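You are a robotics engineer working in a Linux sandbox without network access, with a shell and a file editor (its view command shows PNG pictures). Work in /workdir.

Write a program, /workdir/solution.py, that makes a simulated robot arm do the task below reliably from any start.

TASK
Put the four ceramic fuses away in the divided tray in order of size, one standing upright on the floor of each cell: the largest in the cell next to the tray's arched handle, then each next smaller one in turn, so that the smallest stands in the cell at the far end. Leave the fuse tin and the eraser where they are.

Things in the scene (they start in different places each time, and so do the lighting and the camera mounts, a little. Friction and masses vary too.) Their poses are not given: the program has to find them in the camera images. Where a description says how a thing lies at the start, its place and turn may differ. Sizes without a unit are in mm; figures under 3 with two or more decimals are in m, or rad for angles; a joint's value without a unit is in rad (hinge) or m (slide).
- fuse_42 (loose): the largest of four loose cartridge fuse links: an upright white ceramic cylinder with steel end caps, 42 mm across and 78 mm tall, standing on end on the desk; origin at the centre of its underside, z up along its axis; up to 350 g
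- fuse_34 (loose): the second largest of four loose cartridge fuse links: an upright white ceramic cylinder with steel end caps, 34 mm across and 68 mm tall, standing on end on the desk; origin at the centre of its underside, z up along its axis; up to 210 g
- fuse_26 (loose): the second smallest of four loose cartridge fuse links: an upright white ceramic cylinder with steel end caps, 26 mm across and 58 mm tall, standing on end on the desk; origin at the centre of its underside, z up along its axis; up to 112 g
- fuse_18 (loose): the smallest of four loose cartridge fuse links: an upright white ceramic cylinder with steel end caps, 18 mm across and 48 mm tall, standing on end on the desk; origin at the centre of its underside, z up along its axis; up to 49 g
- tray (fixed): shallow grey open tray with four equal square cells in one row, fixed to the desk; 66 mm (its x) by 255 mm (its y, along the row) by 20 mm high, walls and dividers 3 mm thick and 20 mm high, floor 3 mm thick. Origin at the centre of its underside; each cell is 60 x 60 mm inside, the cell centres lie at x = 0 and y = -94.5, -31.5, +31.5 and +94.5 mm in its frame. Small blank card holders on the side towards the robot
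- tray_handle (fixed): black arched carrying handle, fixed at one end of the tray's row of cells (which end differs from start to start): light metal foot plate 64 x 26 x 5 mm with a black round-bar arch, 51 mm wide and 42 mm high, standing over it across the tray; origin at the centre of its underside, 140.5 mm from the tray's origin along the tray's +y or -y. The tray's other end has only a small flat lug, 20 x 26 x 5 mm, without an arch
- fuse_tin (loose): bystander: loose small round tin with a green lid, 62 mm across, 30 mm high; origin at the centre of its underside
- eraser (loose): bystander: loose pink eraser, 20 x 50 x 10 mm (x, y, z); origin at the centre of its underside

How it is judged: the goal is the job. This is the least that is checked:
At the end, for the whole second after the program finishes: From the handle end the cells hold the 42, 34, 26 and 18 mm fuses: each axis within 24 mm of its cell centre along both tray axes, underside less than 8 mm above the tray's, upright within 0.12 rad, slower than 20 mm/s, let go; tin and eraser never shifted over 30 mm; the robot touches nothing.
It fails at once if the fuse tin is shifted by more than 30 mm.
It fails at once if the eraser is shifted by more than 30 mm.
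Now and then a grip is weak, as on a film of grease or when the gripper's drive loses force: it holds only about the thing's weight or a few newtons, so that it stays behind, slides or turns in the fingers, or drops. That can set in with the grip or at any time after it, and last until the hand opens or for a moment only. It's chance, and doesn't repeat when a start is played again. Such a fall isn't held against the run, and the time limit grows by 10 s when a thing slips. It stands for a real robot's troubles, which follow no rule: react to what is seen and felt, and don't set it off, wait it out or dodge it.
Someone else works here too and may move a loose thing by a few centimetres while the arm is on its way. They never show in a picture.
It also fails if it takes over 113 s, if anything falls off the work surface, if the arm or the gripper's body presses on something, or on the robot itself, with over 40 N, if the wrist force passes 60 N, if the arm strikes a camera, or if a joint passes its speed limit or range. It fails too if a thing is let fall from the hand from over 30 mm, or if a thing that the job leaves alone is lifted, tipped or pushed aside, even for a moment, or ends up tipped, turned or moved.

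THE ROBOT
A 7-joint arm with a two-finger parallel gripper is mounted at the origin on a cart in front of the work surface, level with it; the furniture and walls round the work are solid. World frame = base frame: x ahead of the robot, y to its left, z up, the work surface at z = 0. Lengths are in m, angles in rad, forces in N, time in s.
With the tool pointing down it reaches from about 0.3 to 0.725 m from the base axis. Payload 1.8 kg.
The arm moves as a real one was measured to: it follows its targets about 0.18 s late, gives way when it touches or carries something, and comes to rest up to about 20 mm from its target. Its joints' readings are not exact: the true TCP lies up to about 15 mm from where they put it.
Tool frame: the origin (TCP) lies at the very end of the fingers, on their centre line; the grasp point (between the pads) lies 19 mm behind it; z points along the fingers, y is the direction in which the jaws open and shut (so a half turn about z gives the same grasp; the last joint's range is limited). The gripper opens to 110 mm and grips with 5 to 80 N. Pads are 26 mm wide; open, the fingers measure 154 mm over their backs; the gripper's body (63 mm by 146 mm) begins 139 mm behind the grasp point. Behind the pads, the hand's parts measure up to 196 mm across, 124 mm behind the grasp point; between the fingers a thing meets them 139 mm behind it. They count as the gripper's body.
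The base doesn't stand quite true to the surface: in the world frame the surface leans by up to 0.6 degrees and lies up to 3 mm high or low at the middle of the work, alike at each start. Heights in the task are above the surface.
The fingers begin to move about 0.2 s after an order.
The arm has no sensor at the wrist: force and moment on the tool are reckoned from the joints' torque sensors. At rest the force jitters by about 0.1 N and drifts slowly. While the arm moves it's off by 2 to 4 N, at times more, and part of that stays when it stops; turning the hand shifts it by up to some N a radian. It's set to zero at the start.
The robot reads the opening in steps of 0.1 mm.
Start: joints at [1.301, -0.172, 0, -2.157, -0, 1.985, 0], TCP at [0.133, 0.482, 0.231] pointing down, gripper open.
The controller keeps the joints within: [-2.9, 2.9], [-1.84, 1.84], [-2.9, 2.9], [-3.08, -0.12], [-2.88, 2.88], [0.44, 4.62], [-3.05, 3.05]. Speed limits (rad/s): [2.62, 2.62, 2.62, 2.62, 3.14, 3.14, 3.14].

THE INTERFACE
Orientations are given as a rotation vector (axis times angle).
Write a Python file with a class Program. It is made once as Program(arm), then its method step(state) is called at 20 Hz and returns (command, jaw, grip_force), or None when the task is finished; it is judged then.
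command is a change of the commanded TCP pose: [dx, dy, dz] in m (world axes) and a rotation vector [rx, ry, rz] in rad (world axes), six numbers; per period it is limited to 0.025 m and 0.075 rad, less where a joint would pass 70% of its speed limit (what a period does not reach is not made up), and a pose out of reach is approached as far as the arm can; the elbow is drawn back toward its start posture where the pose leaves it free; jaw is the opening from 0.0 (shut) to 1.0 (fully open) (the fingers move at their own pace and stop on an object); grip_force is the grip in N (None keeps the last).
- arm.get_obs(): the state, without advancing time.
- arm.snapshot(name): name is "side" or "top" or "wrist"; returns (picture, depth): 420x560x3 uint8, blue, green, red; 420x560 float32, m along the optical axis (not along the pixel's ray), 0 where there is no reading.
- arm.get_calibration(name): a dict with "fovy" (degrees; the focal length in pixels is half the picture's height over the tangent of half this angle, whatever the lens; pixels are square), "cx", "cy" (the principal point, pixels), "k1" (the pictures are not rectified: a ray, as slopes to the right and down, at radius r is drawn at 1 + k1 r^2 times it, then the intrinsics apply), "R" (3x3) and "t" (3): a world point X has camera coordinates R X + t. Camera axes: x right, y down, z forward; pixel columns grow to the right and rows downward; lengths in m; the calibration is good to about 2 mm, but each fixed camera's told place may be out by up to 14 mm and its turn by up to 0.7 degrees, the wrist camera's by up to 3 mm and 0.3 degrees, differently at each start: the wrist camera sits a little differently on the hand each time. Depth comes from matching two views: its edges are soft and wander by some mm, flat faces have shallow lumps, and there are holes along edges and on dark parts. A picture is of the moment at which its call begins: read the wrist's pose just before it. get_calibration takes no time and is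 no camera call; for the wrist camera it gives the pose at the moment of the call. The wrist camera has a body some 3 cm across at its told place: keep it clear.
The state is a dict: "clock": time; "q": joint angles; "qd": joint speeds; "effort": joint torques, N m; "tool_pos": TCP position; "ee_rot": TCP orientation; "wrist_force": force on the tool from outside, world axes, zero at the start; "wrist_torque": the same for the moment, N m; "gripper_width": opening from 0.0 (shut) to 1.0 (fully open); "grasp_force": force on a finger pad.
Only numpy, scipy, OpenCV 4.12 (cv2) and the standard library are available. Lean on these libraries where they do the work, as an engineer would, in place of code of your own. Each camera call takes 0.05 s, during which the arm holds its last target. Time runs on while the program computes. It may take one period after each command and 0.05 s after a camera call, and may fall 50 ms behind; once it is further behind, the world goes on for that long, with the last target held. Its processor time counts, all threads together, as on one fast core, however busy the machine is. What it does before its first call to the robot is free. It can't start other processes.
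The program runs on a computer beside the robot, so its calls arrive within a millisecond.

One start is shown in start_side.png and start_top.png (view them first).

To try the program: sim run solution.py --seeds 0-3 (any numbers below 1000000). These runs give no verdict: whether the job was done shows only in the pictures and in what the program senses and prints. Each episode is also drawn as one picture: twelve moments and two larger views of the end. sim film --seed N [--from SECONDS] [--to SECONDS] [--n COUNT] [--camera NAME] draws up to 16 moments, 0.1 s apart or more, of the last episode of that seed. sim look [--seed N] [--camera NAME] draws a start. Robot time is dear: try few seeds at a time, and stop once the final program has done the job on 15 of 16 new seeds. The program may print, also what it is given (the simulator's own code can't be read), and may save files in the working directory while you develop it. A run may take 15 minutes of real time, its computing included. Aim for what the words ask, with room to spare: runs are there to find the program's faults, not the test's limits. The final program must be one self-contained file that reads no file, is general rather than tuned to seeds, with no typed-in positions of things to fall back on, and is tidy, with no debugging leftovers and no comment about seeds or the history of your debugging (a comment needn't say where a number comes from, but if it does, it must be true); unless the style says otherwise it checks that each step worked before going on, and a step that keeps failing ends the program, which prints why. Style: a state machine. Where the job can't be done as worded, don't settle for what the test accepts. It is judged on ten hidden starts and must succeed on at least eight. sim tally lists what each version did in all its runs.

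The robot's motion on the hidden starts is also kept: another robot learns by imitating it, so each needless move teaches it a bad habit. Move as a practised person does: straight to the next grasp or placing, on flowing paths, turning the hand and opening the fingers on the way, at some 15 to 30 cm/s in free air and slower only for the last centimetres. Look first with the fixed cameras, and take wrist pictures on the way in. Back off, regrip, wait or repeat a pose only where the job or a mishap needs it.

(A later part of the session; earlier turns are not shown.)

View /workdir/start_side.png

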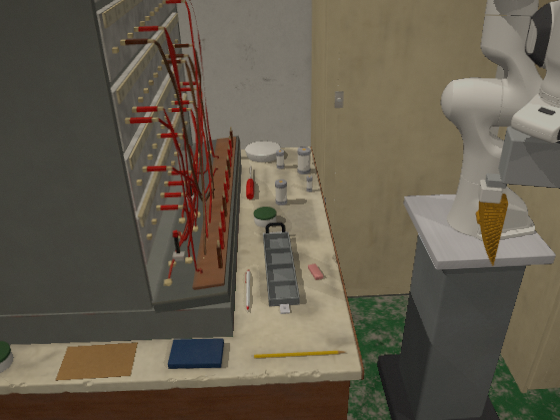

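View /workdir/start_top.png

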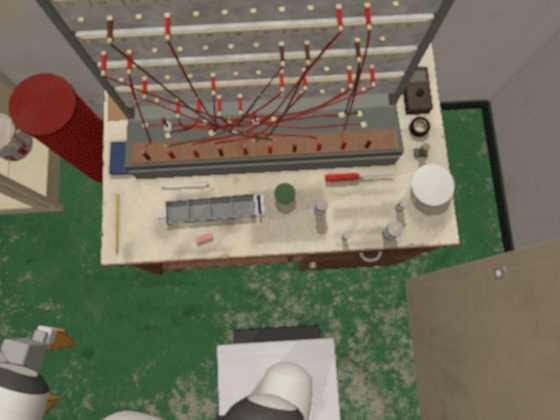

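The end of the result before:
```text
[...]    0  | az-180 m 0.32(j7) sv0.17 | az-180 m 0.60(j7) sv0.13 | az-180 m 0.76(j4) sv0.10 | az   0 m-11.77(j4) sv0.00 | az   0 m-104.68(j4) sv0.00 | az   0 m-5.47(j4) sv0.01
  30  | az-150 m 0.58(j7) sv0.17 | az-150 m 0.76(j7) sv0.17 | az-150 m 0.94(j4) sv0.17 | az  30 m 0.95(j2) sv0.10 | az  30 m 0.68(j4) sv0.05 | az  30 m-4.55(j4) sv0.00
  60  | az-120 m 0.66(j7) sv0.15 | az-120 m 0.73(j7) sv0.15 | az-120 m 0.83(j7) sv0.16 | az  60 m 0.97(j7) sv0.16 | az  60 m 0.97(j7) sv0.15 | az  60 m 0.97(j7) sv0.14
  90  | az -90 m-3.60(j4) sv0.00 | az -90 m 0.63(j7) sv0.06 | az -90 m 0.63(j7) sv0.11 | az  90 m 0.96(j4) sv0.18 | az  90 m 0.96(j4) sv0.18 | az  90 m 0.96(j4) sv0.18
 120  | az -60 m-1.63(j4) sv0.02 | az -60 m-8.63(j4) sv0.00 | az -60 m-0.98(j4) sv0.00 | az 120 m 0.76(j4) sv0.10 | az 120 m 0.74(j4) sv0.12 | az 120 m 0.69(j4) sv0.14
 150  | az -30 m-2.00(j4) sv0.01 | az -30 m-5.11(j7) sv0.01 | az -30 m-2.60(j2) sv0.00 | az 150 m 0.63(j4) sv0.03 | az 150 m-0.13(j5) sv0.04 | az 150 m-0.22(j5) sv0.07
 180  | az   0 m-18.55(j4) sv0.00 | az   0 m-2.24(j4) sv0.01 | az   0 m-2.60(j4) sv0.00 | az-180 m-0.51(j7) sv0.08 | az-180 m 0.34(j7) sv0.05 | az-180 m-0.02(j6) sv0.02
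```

```bash
cd /workdir; cat > solution.py <<'E'
"""Stand four fuses in the cells of a tray, the largest next to the handle.

The top camera gives a first map of the desk. Wrist pictures taken on the move correct it in
the frame of the arm's own readings, so that the errors of those readings cancel. Places are
(x, y, height above the desk). A state machine (class Program) does the job:

    survey -> choose -> reach -> grip -> carry -> lower -> release -> choose ... -> inspect

with a search state for a fuse that has been dropped or is not where it was thought to be.
"""
from collections import deque, namedtuple

import cv2
import numpy as np
from scipy.optimize import least_squares
from scipy.spatial.transform import Rotation

# The things.
FUSE_SIZES = [(0.042, 0.078), (0.034, 0.068), (0.026, 0.058), (0.018, 0.048)]
PITCH = 0.063                       # from one tray wall to the next
WALL_HEIGHT, FLOOR_HEIGHT = 0.020, 0.003
HANDLE_OFFSET = 0.1405
TALL = 0.09                         # anything higher than this is furniture

# The robot.
PERIOD = 0.05
MAX_OPENING = 0.110
MAX_REACH = 0.75
GRIP_FORCE = 45.0
TIME_LIMIT = 110.0
MAX_TRIES = 6                       # grasps per fuse
JOINT_LOW = np.array([-2.9, -1.84, -2.9, -3.08, -2.88, 0.44, -3.05])
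JOINT_HIGH = np.array([2.9, 1.84, 2.9, -0.12, 2.88, 4.62, 3.05])
LINKS = [(0, 0.333, 0), (0, 0, -1), (0, 0.316, 1), (0.0825, 0, 1),   # a, d, alpha / 90 deg
         (-0.0825, 0.384, -1), (0, 0, 1), (0.088, 0, 1)]
TOOL_LENGTH = 0.3483                # from the last link's frame to the TCP

# Motion.
SPEED, CLIMB_SPEED, TURN_SPEED, ACCEL = 0.28, 0.20, 0.9, 0.9
LEVER = 0.15                        # a turn of one radian counts as this much travel
HEADROOM = 0.015                    # over the things that are passed
ALIGNED = 0.012                     # nearer to the goal than this, the way down is known to be free

# The height map covers the arm's workspace.
CELL = 0.003
MAP_ORIGIN = np.array([0.30, -0.60])
MAP_SHAPE = (170, 400)
CLEARANCE_COST = np.array([np.inf, 20, 6, 3, 1.5, 0.6, 0.2, 0])   # touching, then 0, 1, ... cells

UP = np.array([0.0, 0.0, 1.0])

# A hand pose with level jaws. Pitch leans the hand towards its camera's side.
Pose = namedtuple("Pose", "pos yaw pitch")
Grasp = namedtuple("Grasp", "along rise yaw pitch gap")


class Failure(Exception):
    """The job cannot be carried on."""


def norm(v):
    return float(np.linalg.norm(v))


def capped(v, limit):
    return v * min(1.0, limit / max(norm(v), 1e-9))


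def wrapped(angle):
    return (angle + np.pi) % (2 * np.pi) - np.pi


def disc(radius):
    return cv2.getStructuringElement(cv2.MORPH_ELLIPSE, (2 * radius + 1, 2 * radius + 1))


def grown(mask, radius):
    return cv2.dilate(mask.astype(np.uint8), disc(radius)) > 0


def hand_rotation(yaw, pitch):
    """Rotation matrix of the tool, or a stack of them."""
    angles = np.stack(np.broadcast_arrays(yaw, pitch, np.pi), axis=-1)
    return Rotation.from_euler("ZYX", angles).as_matrix()


def hand_points(opening):
    """Points on the hand's surface in the tool frame, and the air to keep under each."""
    back, across, out, side = np.meshgrid(
        np.r_[0:0.06:0.0075, 0.06:0.15:0.02], np.linspace(-0.013, 0.013, 5), [0, 0.5, 1], [-1, 1])
    fingers = [across, side * (opening / 2 + out * np.minimum(0.003 + 0.45 * back, 0.043)), -back]
    body = np.meshgrid([-0.032, 0, 0.032], np.linspace(-0.073, 0.073, 11), [-0.158, -0.19, -0.22])
    camera = np.meshgrid([0.05, 0.085], [-0.03, 0, 0.03], [-0.2, -0.24])
    turn, back = np.meshgrid(np.linspace(0, 2 * np.pi, 12, endpoint=False), [0.24, 0.29, 0.34])
    wrist = [0.055 * np.cos(turn), 0.055 * np.sin(turn), -back]
    points = np.vstack([np.stack(part, -1).reshape(-1, 3) for part in (fingers, body, camera, wrist)])
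    return points, np.minimum(0.001 - 0.1 * points[:, 2], HEADROOM)


def forward_kinematics(q):
    """TCP position, tool rotation and Jacobian."""
    frame, axes, origins = np.eye(4), [], []
    for (a, d, twist), angle in zip(LINKS, q):
        c, s, level = np.cos(angle), np.sin(angle), 1 - abs(twist)
        frame = frame @ [[c, -s, 0, a], [s * level, c * level, -twist, -d * twist],
                         [s * twist, c * twist, level, d * level], [0, 0, 0, 1]]
        axes.append(frame[:3, 2])
        origins.append(frame[:3, 3])
    pos = frame[:3, 3] + TOOL_LENGTH * frame[:3, 2]
    return pos, frame[:3, :3], np.hstack([np.cross(axes, pos - np.array(origins)), axes]).T


def rehearse(q, start, goal):
    """The joints after a move between two poses; None if it nears a limit or a singularity."""
    for u in np.minimum(np.arange(1, 21) / 16, 1):
        pos, rot, jacobian = forward_kinematics(q)
        target = Pose(*(a + u * (b - a) for a, b in zip(start, goal)))
        turn = Rotation.from_matrix(hand_rotation(target.yaw, target.pitch) @ rot.T).as_rotvec()
        left, gains, right = np.linalg.svd(jacobian)
        q = q + right[:6].T @ (left.T @ np.r_[target.pos - pos, turn] / gains)
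        q = q - 0.1 * q[2] * right[6, 2] * right[6]      # the controller draws the elbow back
        if gains[-1] < 0.06 or min((q - JOINT_LOW).min(), (JOINT_HIGH - q).min()) < 0.12:
            return None
    return q


class Fuse:
    """What is known of one fuse. Its axis points from its underside to its top."""

    def __init__(self, cell, diameter, length):
        self.cell, self.radius, self.length = cell, diameter / 2, length
        self.name = f"the {diameter * 1000:.0f} mm fuse"
        self.centre, self.axis = np.zeros(3), UP
        self.seen_at = None         # when the wrist camera last located it
        self.lost = False
        self.fallen = False         # it may have turned over
        self.ends_known = True
        self.misses = 0
        self.tries = 0

    @property
    def standing(self):
        return abs(self.axis[2]) > 0.98

    @property
    def upright(self):
        return self.axis[2] > 0.98

    @property
    def half_height(self):
        return half_height(self, self.axis)


def half_height(fuse, axis):
    return abs(axis[2]) * fuse.length / 2 + norm(axis[:2]) * fuse.radius


def cylinder_coordinates(points, centre, axis):
    """Distances along the axis and from it."""
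    offset = points - centre
    along = offset @ axis
    return along, np.sqrt(np.maximum(np.einsum("...i,...i", offset, offset) - along ** 2, 0))


def inside_cylinder(points, fuse, centre, axis, margin):
    along, radial = cylinder_coordinates(points, centre, axis)
    return (abs(along) < fuse.length / 2 + margin) & (radial < fuse.radius + margin)


def cylinder_points(fuse, centre, axis, count=(3, 12)):
    """Points on rings round the fuse."""
    first = np.cross(axis, np.eye(3)[np.argmin(abs(axis))])
    first /= norm(first)
    along, turn = (g.reshape(-1, 1) for g in np.meshgrid(
        np.linspace(-0.5, 0.5, count[0]), np.linspace(0, 2 * np.pi, count[1], endpoint=False)))
    return centre + along * fuse.length * axis + fuse.radius * (
        np.cos(turn) * first + np.sin(turn) * np.cross(axis, first))


class Camera:
    """Takes pictures and turns them into views, using every stride-th pixel."""

    def __init__(self, arm, name, stride):
        self.arm, self.name, self.stride = arm, name, stride
        cal = arm.get_calibration(name)
        self.focal = 210 / np.tan(np.radians(cal["fovy"]) / 2)
        self.matrix = np.array([[self.focal, 0, cal["cx"]], [0, self.focal, cal["cy"]], [0, 0, 1]])
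        self.distortion = np.array([cal["k1"], 0, 0, 0])
        pixels = np.dstack(np.meshgrid(np.arange(0., 560, stride), np.arange(0., 420, stride)))
        slopes = cv2.undistortPoints(pixels.reshape(-1, 1, 2), self.matrix, self.distortion)
        self.rays = np.dstack([slopes.reshape(pixels.shape), np.ones(pixels.shape[:2])]).astype(np.float32)

    def look(self):
        cal = self.arm.get_calibration(self.name)
        return View(self, cal, *self.arm.snapshot(self.name))


class View:
    """One picture as a grid of points."""

    def __init__(self, camera, cal, image, depth):
        self.camera, self.image = camera, image
        self.rot, self.shift = np.asarray(cal["R"]), np.asarray(cal["t"])
        self.eye = -self.rot.T @ self.shift
        self.depth = np.ascontiguousarray(cv2.medianBlur(depth, 3)[::camera.stride, ::camera.stride])
        self.points = cv2.transform(camera.rays * self.depth[..., None], np.c_[self.rot.T, self.eye])
        self.valid = self.depth > 0
        self.hidden = np.zeros_like(self.valid)
        self.hidden[[0, -1]] = self.hidden[:, [0, -1]] = True
        self.step = cv2.morphologyEx(self.depth, cv2.MORPH_GRADIENT, np.ones((3, 3)))
        self.plane = np.zeros(3)

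    def hide(self, mask):
        self.hidden |= grown(mask, 3)
        self.valid &= ~self.hidden

    def level(self, band):
        """Fit the desk's plane and refer heights to it. False if too little of it shows."""
        points = self.points[::3, ::3][self.valid[::3, ::3]].astype(float)
        points = points[(abs(points[:, 2]) < 0.04) & (points[:, 0] > MAP_ORIGIN[0])
                        & (np.hypot(points[:, 0], points[:, 1]) < MAX_REACH)]
        if len(points) < 300:
            return False
        terms = np.c_[points[:, :2], np.ones(len(points))]
        error = points[:, 2] - np.median(points[:, 2])
        for width in band * np.array([5, 3, 2, 1.5, 1, 1, 1]):
            near = abs(error) < width
            if near.sum() < 200:
                return False
            self.plane = np.linalg.lstsq(terms[near], points[near, 2], rcond=None)[0]
            error = points[:, 2] - terms @ self.plane
        self.points[..., 2] -= self.desk_z(self.points)
        return True

    @property
    def height(self):
        return self.points[..., 2]

    def desk_z(self, place):
        return place[..., 0] * self.plane[0] + place[..., 1] * self.plane[1] + self.plane[2]

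    def project(self, place):
        """Row and column of a place in the full picture (None if not in sight), and its depth."""
        local = self.rot @ (place + UP * self.desk_z(place)) + self.shift
        column, row = cv2.projectPoints(local[None], np.zeros(3), np.zeros(3), self.camera.matrix,
                                        self.camera.distortion)[0].ravel()
        if local[2] < 0.05 or not (0 <= row < 418 and 0 <= column < 558):
            return None, local[2]
        return (round(row), round(column)), local[2]

    def depth_behind(self, place):
        """How far behind a place the surface seen there lies; None if it cannot be told."""
        pixel, depth = self.project(place)
        if pixel is None:
            return None
        pixel = tuple(i // self.camera.stride for i in pixel)
        return self.depth[pixel] - depth if self.valid[pixel] else None

    def shows_dot(self, fuse, centre, outward):
        """Whether an end face bears the top's yellow dot; None if the face is not in sight."""
        face = centre + outward * fuse.length / 2
        sight = self.eye - face
        behind = self.depth_behind(face)
        if sight @ outward < 0.25 * norm(sight) or behind is None or behind < -0.012:
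            return None
        (row, column), depth = self.project(face)
        size = max(2, round(0.25 * fuse.radius * self.camera.focal / depth))
        patch = self.image[max(row - size, 0):row + size + 1, max(column - size, 0):column + size + 1]
        blue, green, red = patch.reshape(-1, 3).T.astype(float)
        return bool(np.max(1 - blue / np.maximum(np.minimum(red, green), 20)) > 0.3)

    def blobs(self, mask, min_pixels):
        count, labels, stats, _ = cv2.connectedComponentsWithStats(mask.astype(np.uint8))
        return [labels == i for i in range(1, count) if stats[i, cv2.CC_STAT_AREA] >= min_pixels]

    def find_standing(self, fuse):
        """Centres of whatever looks like this fuse on end, each with whether all its top shows."""
        band = self.valid & (abs(self.height - fuse.length - FLOOR_HEIGHT / 2) < 0.0045)
        band = cv2.morphologyEx(band.astype(np.uint8), cv2.MORPH_OPEN, disc(1))
        higher = self.valid & (self.height > fuse.length + 0.009)
        found = []
        for blob in self.blobs(band, 20):
            points = self.points[blob]
            middle = points[:, :2].mean(0).astype(float)
            pixel = np.median(self.depth[blob]) * self.camera.stride / self.camera.focal
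            share = len(points) * pixel ** 2 / (np.pi * fuse.radius ** 2)
            if not 0.25 < share < 1.5 or norm(middle) > MAX_REACH:
                continue
            if np.linalg.norm(points[:, :2] - middle, axis=1).max() > 1.15 * fuse.radius + 0.003:
                continue
            if (grown(blob, 2) & higher).any():
                continue
            cut = blob & grown(self.hidden, 1)
            if cut.any():
                rim = self.points[blob & grown(~blob, 1) & ~cut][:, :2]
                if len(rim) < 10:
                    continue
                radius = fuse.radius - pixel / 2
                middle = least_squares(lambda c: np.linalg.norm(rim - c, axis=1) - radius, middle).x
            elif share < 0.6:
                continue
            top = np.median(points[:, 2])
            found.append((np.r_[middle, top - fuse.length / 2], not cut.any()))
        return found

    def find_lying(self, fuse, mask):
        """Centre and axis of this fuse lying or leaning among the masked points, or None."""
        best, best_error = None, 0.0013
        for blob in self.blobs(mask, 40):
            points = self.points[blob].astype(float)
            points = points[::len(points) // 300 + 1]
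            middle = points.mean(0)
            spread = np.linalg.svd(points - middle, full_matrices=False)[2]
            if not 0.6 < np.ptp(points @ spread[0]) / fuse.length < 1.35:
                continue

            def model(x):
                axis = spread[0] + x[2:] @ spread[1:]
                return middle + x[:2] @ spread[1:], axis / norm(axis)

            def error(x):
                return cylinder_coordinates(points, *model(x))[1] - fuse.radius

            below = -0.8 * fuse.radius * spread[1:, 2]
            fit = least_squares(error, np.r_[below, 0, 0], loss="cauchy", f_scale=0.001,
                                x_scale=[0.01, 0.01, 0.2, 0.2], max_nfev=15)
            centre, axis = model(fit.x)
            on_it = self.valid & (abs(cylinder_coordinates(self.points, centre, axis)[1] - fuse.radius) < 0.002)
            along = (self.points[on_it & grown(blob, 6) & (self.height > 0.6 * fuse.radius)] - centre) @ axis
            if len(along) < 30 or (grown(blob, 2) & self.hidden).any():
                continue
            low, high = np.percentile(along, [1, 99])
            misfit = np.percentile(abs(fit.fun), 65)
            if abs(high - low - fuse.length) < 0.008 and misfit < best_error and abs(axis[2]) < 0.98:
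                best, best_error = (centre + axis * (low + high) / 2, axis), misfit
        return best


def map_index(places):
    cells = np.rint((places[..., :2] - MAP_ORIGIN) / CELL).astype(int)
    return (np.clip(cells[..., 0], 0, MAP_SHAPE[0] - 1), np.clip(cells[..., 1], 0, MAP_SHAPE[1] - 1))


def rasterise(points):
    """The highest point in each map cell; -inf where there is none."""
    grid = np.full(MAP_SHAPE, -np.inf, np.float32)
    np.maximum.at(grid, map_index(points), points[:, 2].astype(np.float32))
    grid[[0, -1]] = grid[:, [0, -1]] = -np.inf
    return grid


def footprint(fuse, margin):
    """Mask of the map cells under a fuse."""
    rows, columns = map_index(cylinder_points(fuse, fuse.centre, fuse.axis))
    mask = np.zeros(MAP_SHAPE, np.uint8)
    cv2.fillConvexPoly(mask, cv2.convexHull(np.c_[columns, rows].astype(np.int32)), 1)
    return grown(mask, margin)


class Tray:
    """The tray's pose. Its own y runs along the row, towards the handle."""

    def __init__(self, origin, angle):
        self.origin, self.angle = np.asarray(origin, float), angle

    @property
    def axes(self):
        c, s = np.cos(self.angle), np.sin(self.angle)
        return np.array([[c, s], [-s, c]])

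    def to_world(self, local):
        return self.origin + np.asarray(local) @ self.axes

    def to_local(self, places):
        return (places[..., :2] - self.origin) @ self.axes.T

    def cell(self, index):
        return self.to_world([0, (1.5 - index) * PITCH])

    def wall_points(self):
        along, across = np.linspace(-2, 2, 171), np.linspace(-0.5, 0.5, 43)
        lines = [np.c_[np.full(171, x), along] for x in (-0.5, 0.5)]
        lines += [np.c_[across, np.full(43, y)] for y in range(-2, 3)]
        return self.to_world(PITCH * np.vstack(lines))

    def wall_distance(self, places):
        x, y = np.moveaxis(self.to_local(places), -1, 0)
        beside = abs(x) - PITCH / 2
        to_side = np.hypot(beside, np.maximum(abs(y) - 2 * PITCH, 0))
        to_divider = np.hypot(np.maximum(beside, 0), y - PITCH * np.clip(np.rint(y / PITCH), -2, 2))
        return np.minimum(to_side, to_divider)

    def arch_height(self, grid, end):
        x, y = np.meshgrid(np.linspace(-0.015, 0.015, 7), np.linspace(-0.005, 0.005, 5))
        places = self.to_world(np.dstack([x, y + end * HANDLE_OFFSET]))
        return np.median(np.maximum(grid[map_index(places)], 0).max(0))

    @staticmethod
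    def match(grid, angles, allowed=True):
        """The pose at which the pattern of the walls best fits the ridges of a height map."""
        ridges = cv2.morphologyEx(np.clip(grid, 0, WALL_HEIGHT), cv2.MORPH_TOPHAT, disc(4))
        best, best_score = None, 0
        for angle in angles:
            pattern = np.zeros((101, 101), np.float32)
            rows, columns = np.rint(Tray([0, 0], angle).wall_points() / CELL + 50).astype(int).T
            pattern[rows, columns] = 1
            pattern = cv2.GaussianBlur(pattern, (0, 0), 1) - cv2.GaussianBlur(pattern, (0, 0), 4)
            scores = cv2.filter2D(ridges, -1, pattern, borderType=cv2.BORDER_CONSTANT) * allowed
            _, score, _, (column, row) = cv2.minMaxLoc(scores)
            if score > best_score:
                best, best_score = Tray(MAP_ORIGIN + CELL * np.array([row, column]), angle), score
        return best

    def refine(self, points, lowest):
        """Move the pose onto the tops of the walls; directions that do not show stay as they are."""
        points = points[(points[:, 2] > lowest) & (points[:, 2] < WALL_HEIGHT + 0.004)]
        points = points[self.wall_distance(points) < 0.008]
        if len(points) < 60:
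            return False
        points = points[::len(points) // 400 + 1].astype(float)

        def error(x):
            moved = Tray(self.origin + x[:2], self.angle + x[2])
            return np.r_[moved.wall_distance(points), x * [1, 1, 0.5]]

        x = least_squares(error, np.zeros(3), loss="soft_l1", f_scale=0.002,
                          x_scale=[0.01, 0.01, 0.1], max_nfev=8).x
        self.origin, self.angle = self.origin + x[:2], self.angle + x[2]
        return True


class Scene:
    """The fuses, the tray and a height map of everything else."""

    def __init__(self, view):
        if not view.level(band=0.003):
            raise Failure("the top camera does not show the desk")
        self.fuses = [Fuse(i, *size) for i, size in enumerate(FUSE_SIZES)]
        self.spot_fuses(view)
        everything = cv2.morphologyEx(rasterise(view.points[view.valid]), cv2.MORPH_CLOSE, disc(1))
        self.desk = cv2.morphologyEx((everything > -0.01).astype(np.uint8), cv2.MORPH_CLOSE, disc(8))
        solid = view.valid & ((view.step < 0.025) | (view.height > TALL))
        self.overview = cv2.morphologyEx(np.maximum(rasterise(view.points[solid]), 0), cv2.MORPH_CLOSE, disc(1))
        for fuse in self.fuses:
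            self.overview[footprint(fuse, 4) & (self.overview < TALL)] = 0
        self.spot_tray(view)
        self.overview[self.overview < 0.007] = 0
        furniture = cv2.dilate(np.where(self.overview > TALL, self.overview + 0.01, 0), disc(2))
        self.overview = np.maximum(self.overview, furniture)
        self.close_up = np.full(MAP_SHAPE, -np.inf, np.float32)
        self.registered = False     # whether the top camera's error has been taken out
        self.tray_seen_at = -np.inf
        self.layers = {}

    def spot_fuses(self, view):
        """The fuses are lone peaks of the height picture, told apart by their heights."""
        height = np.where(view.valid, view.height, 0).astype(np.float32)
        smooth = cv2.GaussianBlur(cv2.morphologyEx(height, cv2.MORPH_CLOSE, disc(1)), (0, 0), 0.8)
        peaks = (smooth == cv2.dilate(smooth, disc(9))) & (smooth > 0.036) & (smooth < TALL)
        peaks &= (view.points[..., 0] > MAP_ORIGIN[0]) & (np.linalg.norm(view.points, axis=-1) < MAX_REACH)
        found = []
        for row, column in np.argwhere(peaks):
            window = np.s_[max(row - 16, 0):row + 17, max(column - 16, 0):column + 17]
            near = np.linalg.norm(view.points[window][..., :2] - view.points[row, column, :2], axis=-1) < 0.04
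            top = view.points[window][near & (abs(height[window] - smooth[row, column]) < 0.006)]
            if len(top) >= 5 and np.sqrt(np.linalg.cond(np.cov(top[:, :2].T))) < 2:
                found.append((np.median(top[:, 2]), top[:, :2].mean(0)))
        for fuse in self.fuses:
            errors = [abs(top - fuse.length) for top, _ in found]
            if not errors or min(errors) > 0.009:
                raise Failure(f"the top camera does not show {fuse.name}")
            fuse.centre = np.r_[found.pop(int(np.argmin(errors)))[1], fuse.length / 2]

    def spot_tray(self, view):
        self.tray = Tray.match(self.overview, np.radians(np.arange(-90, 90, 3)))
        if self.tray is None or not self.tray.refine(view.points[view.valid], lowest=0.007):
            raise Failure("the top camera does not show the tray")
        ahead, behind = (self.tray.arch_height(self.overview, end) for end in (1, -1))
        if abs(ahead - behind) < 0.01:
            raise Failure("cannot tell at which end of the tray the handle is")
        if behind > ahead:
            self.tray.angle += np.pi

    def register(self):
        """Once the wrist camera has seen most of the tray, shift the top camera's map to fit."""
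        if np.isfinite(cv2.dilate(self.close_up, disc(2))[map_index(self.tray.wall_points())]).mean() < 0.7:
            return
        allowed = np.zeros(MAP_SHAPE, np.uint8)
        allowed[map_index(self.tray.origin)] = 1
        tray = Tray.match(self.close_up, self.tray.angle + np.radians([-1.5, 0, 1.5]), grown(allowed, 15))
        if tray is None:
            return
        shift = tray.origin - self.tray.origin
        cells = np.rint(shift / CELL).astype(int)
        self.overview, self.desk = (np.roll(grid, cells, (0, 1)) for grid in (self.overview, self.desk))
        for fuse in self.fuses:
            if fuse.seen_at is None:
                fuse.centre[:2] += shift
        self.tray, self.registered = tray, True

    def update(self, view, clock, held):
        """Take in a levelled wrist view."""
        loose = [fuse for fuse in self.fuses if fuse is not held]
        for fuse in loose:
            self.track_standing(view, fuse, clock)
        others = view.valid & (view.height < TALL)
        for fuse in loose:
            if fuse.standing and not fuse.lost:
                others &= ~inside_cylinder(view.points, fuse, fuse.centre, fuse.axis, 0.006)
        for fuse in loose:
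            if (fuse.lost or not fuse.standing) and fuse.seen_at != clock:
                self.track_lying(view, fuse, clock, others)
            if not fuse.lost and fuse.seen_at != clock:
                self.check_presence(view, fuse)
        fresh = rasterise(view.points[others & ((view.step < 0.015) | (view.height < 0.022))])
        self.close_up = np.where(np.isfinite(fresh), fresh, self.close_up)
        for fuse in loose:
            if not fuse.lost and fuse.seen_at is not None:
                self.close_up[footprint(fuse, 2)] = 0
        if not self.registered:
            self.register()
        if self.registered and self.tray.refine(view.points[others & (view.step < 0.025)], lowest=0.012):
            self.tray_seen_at = clock
        self.layers = {}

    def track_standing(self, view, fuse, clock):
        found = [(norm(centre - fuse.centre), centre, whole) for centre, whole in view.find_standing(fuse)]
        found = [f for f in found if f[2] or (f[0] < 0.06 and not fuse.fallen)]
        if not found:
            return
        _, centre, _ = min(found, key=lambda f: f[0])
        dot = view.shows_dot(fuse, centre, UP) if fuse.fallen else True
        if dot is not None:
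            fuse.centre, fuse.axis = centre, UP if dot else -UP
            fuse.seen_at, fuse.lost, fuse.misses = clock, False, 0
            fuse.fallen, fuse.ends_known = not dot, True

    def track_lying(self, view, fuse, clock, others):
        """Look among the points that stand out from the first map and from the tray's walls."""
        mask = others & (view.height > 0.008) & (view.step < 0.02)
        points = view.points[mask]
        background = cv2.dilate(self.overview, disc(2))[map_index(points)]
        over_tray = (abs(self.tray.to_local(points)) < [0.5 * PITCH + 0.012, 2 * PITCH + 0.003]).all(1)
        background[over_tray] = np.where(self.tray.wall_distance(points[over_tray]) < 0.005, WALL_HEIGHT - 0.003, 0)
        mask[mask] = points[:, 2] > background + 0.005
        found = view.find_lying(fuse, cv2.morphologyEx(mask.astype(np.uint8), cv2.MORPH_OPEN, disc(1)))
        if found is None:
            return
        centre, axis = found
        if fuse.lost or abs(axis @ fuse.axis) < 0.8:
            fuse.ends_known = False
        if axis @ fuse.axis < 0:
            axis = -axis
        for outward in (axis, -axis):
            dot = None if fuse.ends_known else view.shows_dot(fuse, centre, outward)
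            if dot is not None:
                axis, fuse.ends_known = outward if dot else -outward, True
        fuse.centre, fuse.axis = centre, axis
        fuse.seen_at, fuse.lost, fuse.fallen, fuse.misses = clock, False, True, 0

    def check_presence(self, view, fuse):
        """A fuse is lost when the camera keeps seeing through the place where it should be."""
        crest = fuse.centre + UP * (fuse.length / 2 if fuse.standing else fuse.radius)
        behind = view.depth_behind(crest)
        if fuse.seen_at is not None and behind is not None and behind > 0.008:
            fuse.misses += 1
            if fuse.misses >= 3:
                fuse.lost = fuse.fallen = True

    def in_its_cell(self, fuse):
        offset = self.tray.to_local(fuse.centre) - self.tray.to_local(self.tray.cell(fuse.cell))
        return (not fuse.lost and fuse.upright and abs(offset).max() < 0.022
                and fuse.centre[2] - fuse.length / 2 < FLOOR_HEIGHT + 0.004)

    def obstacles(self, without):
        """Height maps of all but one fuse, with everything widened by 0, 1, 2 ... cells."""
        if without not in self.layers:
            known = np.isfinite(self.close_up) & (self.overview < TALL)
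            grid = np.where(known, self.close_up, self.overview)
            grid[grid < 0.004] = 0
            walls = map_index(self.tray.wall_points())
            grid[walls] = np.maximum(grid[walls], WALL_HEIGHT)
            for fuse in self.fuses:
                if fuse is not without and not fuse.lost:
                    under = footprint(fuse, 0)
                    grid[under] = np.maximum(grid[under], fuse.centre[2] + fuse.half_height)
            layers = [grid]
            for i in range(len(CLEARANCE_COST) - 2):
                layers.append(cv2.dilate(layers[-1], np.ones((3, 3)) if i % 2 else disc(1)))
            self.layers[without] = np.array(layers)
        return self.layers[without]

    def clearance_cost(self, pose, opening, without):
        """What it costs that the hand, lowered to this pose, comes near other things."""
        points, air = hand_points(opening)
        points = pose.pos + points @ hand_rotation(pose.yaw, pose.pitch).T
        rows, columns = map_index(points)
        free = (self.obstacles(without)[:, rows, columns] <= points[:, 2] - air).all(1)
        return CLEARANCE_COST[free.sum()]

    def free_spots(self, fuse, radius, near):
        """Bare patches of desk of at least this radius, the nearest first."""
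        bare = (self.obstacles(fuse)[0] == 0) & grown(self.desk == 0, 8).__invert__()
        corners = self.tray.to_world(PITCH * np.array([[-0.5, -2], [0.5, -2], [0.5, 2], [-0.5, 2]]))
        bare = cv2.fillConvexPoly(bare.astype(np.uint8), np.int32(np.c_[map_index(corners)[::-1]]), 0)
        room = cv2.distanceTransform(bare, cv2.DIST_L2, 5) * CELL
        spots = MAP_ORIGIN + 4 * CELL * np.argwhere(room[::4, ::4] > radius)
        spots = spots[np.linalg.norm(spots, axis=1) < MAX_REACH - 0.08]
        return spots[np.argsort(np.linalg.norm(spots - near[:2], axis=1))]


class Servo:
    """Moves a smooth reference pose and trims the commands so that the hand follows it."""

    def __init__(self, state):
        self.command_pos = np.array(state["tool_pos"], float)
        self.command_rot = Rotation.from_rotvec(state["ee_rot"])
        yaw, pitch, _ = self.command_rot.as_euler("ZYX")
        self.plan = np.r_[self.command_pos[:2], LEVER * yaw, LEVER * pitch]    # all but the height
        self.z = self.command_pos[2]
        self.plan_speed, self.z_speed = np.zeros(4), 0.0
        self.history = deque(maxlen=10)
        self.expected = np.r_[self.plan, self.z]
        self.error, self.trim = np.zeros(6), np.zeros(6)
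        self.clock = state["clock"]

    @property
    def pose(self):
        return Pose(np.r_[self.plan[:2], self.z], *(self.plan[2:] / LEVER))

    def measure(self, state, trimming):
        """Compare the hand's pose with where the reference was a lag ago."""
        elapsed, self.clock = state["clock"] - self.clock, state["clock"]
        self.history.append(np.r_[self.clock, self.plan, self.z])
        times, *tracks = np.array(self.history).T
        delayed = np.array([np.interp(self.clock - 0.13, times, track) for track in tracks])
        self.expected += (delayed - self.expected) * elapsed / (elapsed + 0.06)
        rot = Rotation.from_matrix(hand_rotation(*(self.expected[2:4] / LEVER)))
        self.error = np.r_[self.expected[[0, 1, 4]] - state["tool_pos"],
                           (rot * Rotation.from_rotvec(state["ee_rot"]).inv()).as_rotvec()]
        if trimming:
            gain = np.repeat([3.0, 1.5], 3) * min(elapsed, 0.1)
            limit = np.repeat([0.035, 0.1], 3)
            self.trim = np.clip(self.trim + gain * self.error, -limit, limit)

    def advance(self, plan_speed, z_speed, dt):
        self.plan_speed += capped(plan_speed - self.plan_speed, 1.6 * ACCEL * dt)
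        self.z_speed += np.clip(z_speed - self.z_speed, -1.6 * ACCEL * dt, 1.6 * ACCEL * dt)
        self.plan = self.plan + self.plan_speed * dt
        self.z += self.z_speed * dt

    def command(self):
        pose = self.pose
        move = capped(pose.pos + self.trim[:3] - self.command_pos, 0.0248)
        rot = Rotation.from_rotvec(self.trim[3:]) * Rotation.from_matrix(hand_rotation(pose.yaw, pose.pitch))
        turn = capped((rot * self.command_rot.inv()).as_rotvec(), 0.074)
        self.command_pos += move
        self.command_rot = Rotation.from_rotvec(turn) * self.command_rot
        return np.r_[move, turn]


def braking_speed(distance):
    """The speed from which the reference comes softly to rest within a distance."""
    return np.sqrt(2 * ACCEL * distance + 0.09 ** 2) - 0.09


class Program:
    def __init__(self, arm):
        self.arm = arm
        self.top, self.wrist = Camera(arm, "top", 1), Camera(arm, "wrist", 2)
        self.now = arm.get_obs()
        self.servo = Servo(self.now)
        self.scene = None
        self.desk_z = 0.0               # the desk's height under the hand, in the arm's frame
        self.jaw_centre = 0.0           # where the wrist camera puts the middle of the jaws
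        self.opening = MAX_OPENING
        self.fuse = self.grasp = self.place = self.route = None
        self.held = None                # centre and axis of the held fuse in the tool frame
        self.slid = 0.0                 # how far it has slid since it was gripped
        self.force_base = np.zeros(3)
        self.next_look, self.looked, self.dt = np.inf, False, PERIOD
        self.velocity = None
        self.state, self.since = self.survey, self.now["clock"]

    def step(self, state):
        self.now = state
        self.servo.measure(state, trimming=self.state not in (self.grip, self.lower, self.release))
        self.velocity = (np.zeros(4), 0.0)
        try:
            if self.clock > TIME_LIMIT:
                raise Failure("out of time")
            self.looked = self.clock >= self.next_look
            if self.looked:
                self.look()
            # A picture costs a period; its share of the way is spread over two commands.
            self.dt = PERIOD * (1.5 if self.looked or self.clock + PERIOD >= self.next_look else 1)
            self.state()
        except Failure as reason:
            print(f"Stopped: {reason}.")
            return None
        if self.state is None:
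            return None
        self.servo.advance(*self.velocity, self.dt)
        return self.servo.command(), min(self.opening / MAX_OPENING, 1.0), GRIP_FORCE

    # What the robot senses.

    @property
    def clock(self):
        return self.now["clock"]

    @property
    def elapsed(self):
        return self.clock - self.since

    @property
    def width(self):
        return self.now["gripper_width"] * MAX_OPENING

    @property
    def hand(self):
        """The TCP's place and the tool's rotation, as measured."""
        return self.now["tool_pos"] - UP * self.desk_z, Rotation.from_rotvec(self.now["ee_rot"]).as_matrix()

    @property
    def reference(self):
        pose = self.servo.pose
        return pose._replace(pos=pose.pos - UP * self.desk_z)

    def tool_points(self, view):
        rot = self.hand[1]
        return cv2.transform(view.points, np.c_[rot.T, -rot.T @ self.now["tool_pos"] - [0, self.jaw_centre, 0]])

    def look(self):
        """Take a wrist picture and bring the held fuse and the scene up to date."""
        self.next_look = self.clock + 0.19
        view = self.wrist.look()
        local = self.tool_points(view)
        x, y, z = abs(local[..., 0]), abs(local[..., 1]), local[..., 2]
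        beyond = y - self.width / 2
        own = (x < 0.018) & (z < 0.003) & (beyond > -0.002) & (beyond < 0.01 - 0.5 * z)
        own |= view.depth < 0.13
        if self.held is not None:
            self.watch_held(local[view.valid])
            own |= inside_cylinder(local, self.fuse, *self.held, 0.006)
        view.hide(own & view.valid)
        if view.level(band=0.0015):
            self.desk_z = float(view.desk_z(self.now["tool_pos"]))
            self.scene.update(view, self.clock, self.fuse if self.held is not None else None)

    def watch_held(self, points):
        """Follow the top face of the held fuse, which shows when it slides in the fingers."""
        fuse, (centre, axis) = self.fuse, self.held
        if axis[2] > -0.4:
            return
        points = points[abs(points[:, 1]) < 0.6 * fuse.radius]
        along, radial = cylinder_coordinates(points, centre, axis)
        core = (radial < 0.6 * fuse.radius) & (along < fuse.length / 2 + 0.01)
        if core.sum() < 8:
            return
        top = np.median(along[core])
        face = points[(abs(along - top) < 0.002) & (radial < fuse.radius + 0.008)]
        if len(face) >= 8:
            self.slid += fuse.length / 2 - top
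            self.held = (face.mean(0) * [1, 0, 1] - axis * fuse.length / 2, axis)

    def centre_jaws(self):
        """Measure the wrist camera's sideways error against the inner faces of the fingers."""
        view = self.wrist.look()
        x, y, z = self.tool_points(view)[view.valid].T
        inner = (abs(x) < 0.008) & (z > -0.1) & (z < -0.02) & (abs(abs(y) - self.width / 2) < 0.006)
        if min((inner & (y > 0)).sum(), (inner & (y < 0)).sum()) > 30:
            self.jaw_centre = (np.median(y[inner & (y > 0)]) + np.median(y[inner & (y < 0)])) / 2

    # Planning.

    def grasp_pose(self, grasp):
        fuse = self.fuse
        pos = fuse.centre + grasp.along * fuse.axis + grasp.rise * UP
        pos = pos - self.jaw_centre * hand_rotation(grasp.yaw, grasp.pitch)[:, 1]
        return Pose(pos, grasp.yaw, grasp.pitch)

    def grasp_options(self):
        """Ways to take the fuse, each with a cost for how awkward it is."""
        fuse = self.fuse
        bearing = np.arctan2(fuse.centre[1], fuse.centre[0])
        if fuse.standing:
            along = (max(0.024, fuse.length - 0.042) - fuse.length / 2) * fuse.axis[2]
            across = np.pi / 2 + wrapped(2 * self.scene.tray.angle) / 2
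            for yaw in across + np.radians(np.arange(-150, 46, 7.5)):
                if abs(yaw - bearing) < 2.5:
                    for gap, cost in ((0.036, 0), (0.022, 0.7)):
                        grasp = Grasp(along, 0, yaw, 0 if fuse.upright else np.pi / 4, gap)
                        yield grasp, cost + 0.6 * abs(yaw - across)
            return
        heading = np.arctan2(fuse.axis[1], fuse.axis[0])
        slope = np.arcsin(fuse.axis[2])
        for side in (1, -1):
            yaw = bearing + wrapped(heading - bearing + (side < 0) * np.pi)
            for lean in np.radians([45, 35, 55, 20, 0]):
                off_axis = np.pi / 2 - slope - lean
                if off_axis < -0.1:
                    continue
                stands_up = off_axis < np.radians(56)
                along = 0.2 * fuse.length * stands_up
                lowest = 0.0035 + 0.013 * np.sin(lean) - (fuse.centre + along * fuse.axis)[2]
                for depth, shallow in ((0.012, 0), (0.005, 1)):
                    rise = max(-depth * np.cos(lean), lowest)
                    for gap, narrow in ((0.03, 0), (0.014, 1)):
                        grasp = Grasp(along + rise * np.tan(lean), rise, yaw, side * lean, gap)
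                        yield grasp, shallow + narrow + (0.5 * abs(lean - off_axis) if stands_up else 8 + lean)

    def grasp_cost(self, grasp):
        return self.scene.clearance_cost(self.grasp_pose(grasp), 2 * self.fuse.radius + grasp.gap, self.fuse)

    def plan_grasp(self):
        start = self.reference
        options = [(cost + self.grasp_cost(grasp) + 0.4 * abs(grasp.yaw - start.yaw), grasp)
                   for grasp, cost in self.grasp_options()]
        for cost, grasp in sorted(options):
            if np.isfinite(cost) and (self.fuse.upright or rehearse(self.now["q"], start, self.grasp_pose(grasp)) is not None):
                self.grasp, self.planned_cost = grasp, self.grasp_cost(grasp)
                return
        raise Failure(f"there is no room to grasp {self.fuse.name}")

    def place_pose(self, place):
        """The hand's pose that sets the held fuse down; a spot of None stands for its cell."""
        spot, yaw, pitch = place
        centre, axis = self.held
        rot = hand_rotation(yaw, pitch)
        height = half_height(self.fuse, rot @ axis)
        if spot is None:
            spot, height = self.scene.tray.cell(self.fuse.cell), height + FLOOR_HEIGHT
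        return Pose(np.r_[spot, height] - rot @ (centre + [0, self.jaw_centre, 0]), yaw, pitch)

    def best_place(self, spots, pitch):
        start, opening = self.reference, 2 * self.fuse.radius + 0.018
        across = np.pi / 2 + wrapped(2 * self.scene.tray.angle) / 2
        plain = abs(pitch) < 0.1 and abs(start.pitch) < 0.1 and self.fuse.upright
        for spot in spots:
            options = []
            for yaw in across + np.radians(np.arange(-195, 46, 15)):
                place = (spot, yaw, pitch)
                cost = self.scene.clearance_cost(self.place_pose(place), opening, self.fuse)
                options.append((cost + 0.4 * abs(yaw - start.yaw) + 0.6 * abs(yaw - across), yaw))
            for cost, yaw in sorted(options)[:6]:
                place = (spot, yaw, pitch)
                if cost < 10 and (plain or rehearse(self.now["q"], start, self.place_pose(place)) is not None):
                    return place
        return None

    def plan_place(self):
        """Into its cell if the fuse can be stood up as it is held; else onto bare desk, to regrip."""
        fuse, axis = self.fuse, self.held[1]
        pitch = -np.arctan2(axis[0], -axis[2])          # at this pitch the fuse is upright
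        near = self.hand[0]
        if abs(pitch) < np.radians(60):
            blocked = any(other is not fuse and not other.lost and norm(
                other.centre[:2] - self.scene.tray.cell(fuse.cell)) < 0.04 for other in self.scene.fuses)
            spots = [] if blocked else [None]
            self.place = self.best_place(spots + list(self.scene.free_spots(fuse, fuse.radius + 0.02, near)[:60:4]), pitch)
        else:
            pitch -= np.sign(pitch) * np.pi / 2
            self.place = self.best_place(self.scene.free_spots(fuse, fuse.length / 2 + 0.015, near)[:60:4], pitch)
        if self.place is None:
            raise Failure(f"there is no room to set {fuse.name} down")

    # Moving.

    def fly(self, goal, entry, arch, opening, may_descend=True):
        """Head for a pose over whatever is in the way, passing the entry height only when aligned.

        Returns whether the hand is clear of the things around it.
        """
        servo, z = self.servo, self.reference.pos[2]
        way = np.r_[goal.pos[:2], LEVER * goal.yaw, LEVER * goal.pitch] - servo.plan
        length = max(norm(way), 1e-9)
        if length < ALIGNED:
            free, clear = length, True
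            off = length + norm(servo.error[:2]) if may_descend else np.inf
            wanted = np.interp(off, [0.006, ALIGNED], [goal.pos[2], entry])
        else:
            stations = np.r_[np.arange(0, length, 0.015), length]
            needed = self.flying_heights(servo.plan + np.outer(stations / length, way), opening)
            blocked = np.flatnonzero(needed > z + 0.004)
            free = max(stations[blocked[0]] - 0.015, 0) if len(blocked) else length
            clear = needed[0] < z + 0.004
            wanted = max(needed.max(), entry + min(0.3 * length, max(arch, z - entry)))
        speed = min(SPEED, braking_speed(free), TURN_SPEED * LEVER * length / max(norm(way[2:]), 1e-9))
        climb = min(CLIMB_SPEED, braking_speed(abs(wanted - z)))
        if wanted < z:
            climb = min(climb, 0.04 + 4 * max(z - goal.pos[2], 0))
        self.velocity = (way / length * speed, np.sign(wanted - z) * climb)
        return clear

    def flying_heights(self, stations, opening):
        """The least height of the TCP at each station of a path."""
        points = hand_points(opening)[0]
        if self.held is not None:
            points = np.vstack([points, cylinder_points(self.fuse, *self.held)])
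        points = points @ hand_rotation(*(stations[:, 2:].T / LEVER)).transpose(0, 2, 1)
        layers = self.scene.obstacles(self.fuse if self.held is not None else None)
        under = layers[4][map_index(points[..., :2] + stations[:, None, :2])]
        return np.minimum((under - points[..., 2]).max(1) + HEADROOM, 0.22)

    def arrived(self, goal, tolerance):
        pose = self.reference
        return (norm(goal.pos - pose.pos) < tolerance and norm(self.servo.error[:3]) < tolerance + 0.001
                and abs(goal.yaw - pose.yaw) + abs(goal.pitch - pose.pitch) < 0.03)

    def pushed(self):
        """The change of the force on the tool since the hand was last in free air."""
        return self.now["wrist_force"] - self.force_base

    def enter(self, state):
        self.state, self.since = state, self.clock

    def let_go(self):
        """Leave the held fuse where it is and open the fingers a little."""
        pos, rot = self.hand
        centre, axis = self.held
        fuse = self.fuse
        fuse.centre, fuse.axis = pos + rot @ (centre + [0, self.jaw_centre, 0]), rot @ axis
        if fuse.upright:
            fuse.axis, fuse.fallen = UP, False
        fuse.misses = 0
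        self.held, self.scene.layers = None, {}
        self.opening = 2 * fuse.radius + 0.018
        self.enter(self.release)

    # The states.

    def survey(self):
        self.scene = Scene(self.top.look())
        self.centre_jaws()
        self.next_look = self.clock + 0.8
        self.choose()

    def choose(self):
        """Go for the largest fuse that is not yet in its cell."""
        waiting = [fuse for fuse in self.scene.fuses if not self.scene.in_its_cell(fuse)]
        if not waiting:
            self.enter(self.inspect)
            return
        in_tray = [f for f in waiting if not f.lost and norm(self.scene.tray.to_local(f.centre) / [0.05, 0.14]) < 1]
        self.fuse = fuse = ([f for f in waiting if f.lost] + in_tray + waiting)[0]
        if fuse.lost or not fuse.ends_known:
            self.begin_search()
            return
        self.plan_grasp()
        self.enter(self.reach)

    def reach(self):
        """Fly to the fuse and lower the open fingers round it, following it in the pictures."""
        fuse = self.fuse
        if fuse.lost or not fuse.ends_known:
            self.begin_search()
            return
        if self.looked and self.grasp_cost(self.grasp) > self.planned_cost + 1:
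            self.plan_grasp()
        goal = self.grasp_pose(self.grasp)
        entry = fuse.centre[2] + fuse.half_height + HEADROOM
        fresh = fuse.seen_at is not None and self.clock - fuse.seen_at < 0.6
        inside = self.hand[0][2] < entry
        opening = 2 * fuse.radius + self.grasp.gap
        if not self.scene.registered and fuse.seen_at is None:
            opening = MAX_OPENING
        if self.fly(goal, entry, 0.04, max(opening, self.width), fresh or inside):
            self.opening = opening
        if not inside:
            self.force_base = self.now["wrist_force"]
        if self.arrived(goal, 0.003) or (inside and self.pushed()[2] > 10 and self.arrived(goal, 0.008)):
            fuse.tries += 1
            if fuse.tries > MAX_TRIES:
                raise Failure(f"{fuse.name} is not in place after {MAX_TRIES} grasps")
            self.opening = 0.0
            self.enter(self.grip)
        elif self.elapsed > 10:
            self.begin_search()

    def grip(self):
        fuse = self.fuse
        goal = self.grasp_pose(self.grasp)
        self.fly(goal, goal.pos[2], 0, self.width)
        self.next_look = self.clock + 0.1
        diameter = 2 * fuse.radius
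        if abs(self.width - diameter) < 0.004 and (self.now["grasp_force"] > 0.6 * GRIP_FORCE or self.elapsed > 0.9):
            pos, rot = self.hand
            axis = rot.T @ fuse.axis * [1, 0, 1]
            self.held = (rot.T @ (fuse.centre - pos) * [1, 0, 1], axis / norm(axis))
            self.slid = 0.0
            self.plan_place()
            self.enter(self.carry)
        elif self.width < diameter - 0.004 or self.elapsed > 1.2:
            print(f"Missed {fuse.name}.")
            self.opening = diameter + self.grasp.gap
            fuse.lost = fuse.fallen = True
            self.enter(self.release)

    def carry(self):
        """Lift the fuse, fly to its place and bring it down to just above the floor."""
        fuse = self.fuse
        if self.width < 2 * fuse.radius - 0.005:
            print(f"Dropped {fuse.name}.")
            self.let_go()
            fuse.lost = fuse.fallen = True
            return
        goal = self.place_pose(self.place)
        into_tray = self.place[0] is None
        entry = goal.pos[2] + (WALL_HEIGHT - FLOOR_HEIGHT) * into_tray + 0.012
        goal = goal._replace(pos=goal.pos + 0.003 * UP)
        sighted = not into_tray or self.clock - self.scene.tray_seen_at < 2
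        self.fly(goal, entry, 0.02, self.width, sighted)
        if self.hand[0][2] > entry or self.elapsed < 0.5:
            self.force_base = self.now["wrist_force"]
        if self.arrived(goal, 0.003):
            self.enter(self.lower)
        elif self.elapsed > 12:
            raise Failure(f"cannot bring {fuse.name} to its place")

    def lower(self):
        """Go down slowly until the floor bears the fuse."""
        goal = self.place_pose(self.place)
        self.velocity = (np.zeros(4), -0.02)
        above = self.hand[0][2] - goal.pos[2]
        if above < 0.0005 or (above < 0.004 and self.pushed()[2] > 4):
            self.let_go()
        elif self.elapsed > 1.0:
            self.let_go()

    def release(self):
        if self.width > self.opening - 0.008:
            self.choose()
        elif self.elapsed > 2:
            raise Failure("the fingers do not open")

    def begin_search(self):
        raise Failure("search")

    def inspect(self):
        """Rise over the tray and see that every fuse stands in its cell."""
        pose = self.reference
        goal = Pose(np.r_[self.scene.tray.origin, 0.15], pose.yaw, 0.0)
        if self.fly(goal, 0.15, 0, 0.07):
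            self.opening = 0.07
        if not all(self.scene.in_its_cell(fuse) for fuse in self.scene.fuses):
            self.choose()
        elif self.arrived(goal, 0.01) and all(fuse.seen_at > self.since for fuse in self.scene.fuses):
            print("All four fuses stand in their cells.")
            self.state = None
        elif self.elapsed > 5:
            raise Failure("cannot see all four fuses in the tray")
E
cat > dev/off.py <<'E'
import sys,pickle,time,glob;sys.path.insert(0,'.')
from solution import *
np.set_printoptions(precision=1,suppress=True,linewidth=200)
class A:
    def __init__(s,d): s.d=d
    def get_calibration(s,n): return s.d[n][2]
    def snapshot(s,n): return s.d[n][:2]
for f in sorted(glob.glob('dev/s[0-9]*.pkl')):
    d=pickle.load(open(f,'rb'));c=Camera(A(d),'top',1);t=time.process_time()
    try: s=Scene(c.look())
    except Failure as e: print(f,e);continue
    print(f,'%.2f'%(time.process_time()-t),[f.centre[:2]*1e3 for f in s.fuses],s.tray.origin*1e3,'%.1f'%np.degrees(s.tray.angle),[round(s.tray.arch_height(s.overview,e)*1e3) for e in (1,-1)])
E
OMP_NUM_THREADS=1 python3 dev/off.py
```

```text
dev/s0.pkl 1.17 [array([ 508.3, -172.6], dtype=float32), array([458.3, -57.3], dtype=float32), array([ 510.2, -295.3], dtype=float32), array([ 468.9, -327. ], dtype=float32)] [515.6 191.9] 171.4 [33, 7]
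dev/s1.pkl the top camera does not show the 26 mm fuse
dev/s2.pkl 1.04 [array([ 492.1, -399.3], dtype=float32), array([ 518. , -313.4], dtype=float32), array([ 495. , -215.2], dtype=float32), array([ 492.1, -122.7], dtype=float32)] [465.3 155.3] 181.7 [30, 0]
dev/s3.pkl 1.02 [array([ 495.7, -108.7], dtype=float32), array([ 468.2, -199.1], dtype=float32), array([ 490.9, -368.1], dtype=float32), array([ 462.2, -278.1], dtype=float32)] [471.9 253.5] 188.1 [33, 0]
dev/s4.pkl 0.96 [array([ 481.5, -235.8], dtype=float32), array([ 508.6, -396.3], dtype=float32), array([ 460.8, -325.8], dtype=float32), array([470.7, -88.5], dtype=float32)] [521.8 234. ] -4.8 [34, 0]
dev/s5.pkl 1.12 [array([ 516.3, -112.3], dtype=float32), array([ 486.2, -296.4], dtype=float32), array([ 425.6, -324.7], dtype=float32), array([ 509.2, -207. ], dtype=float32)] [471.2 246.1] 171.7 [34, 0]
dev/s6.pkl 0.93 [array([560.1, -95.5], dtype=float32), array([ 427.5, -275.3], dtype=float32), array([ 541.8, -361.3], dtype=float32), array([ 424.7, -214.2], dtype=float32)] [448.8 123.7] -2.8 [32, 0]
dev/s7.pkl 1.05 [array([ 506.9, -206.9], dtype=float32), array([ 464.9, -295. ], dtype=float32), array([ 483.8, -120.5], dtype=float32), array([ 493.2, -390.2], dtype=float32)] [488.1 231.7] 176.0 [35, 8]
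```

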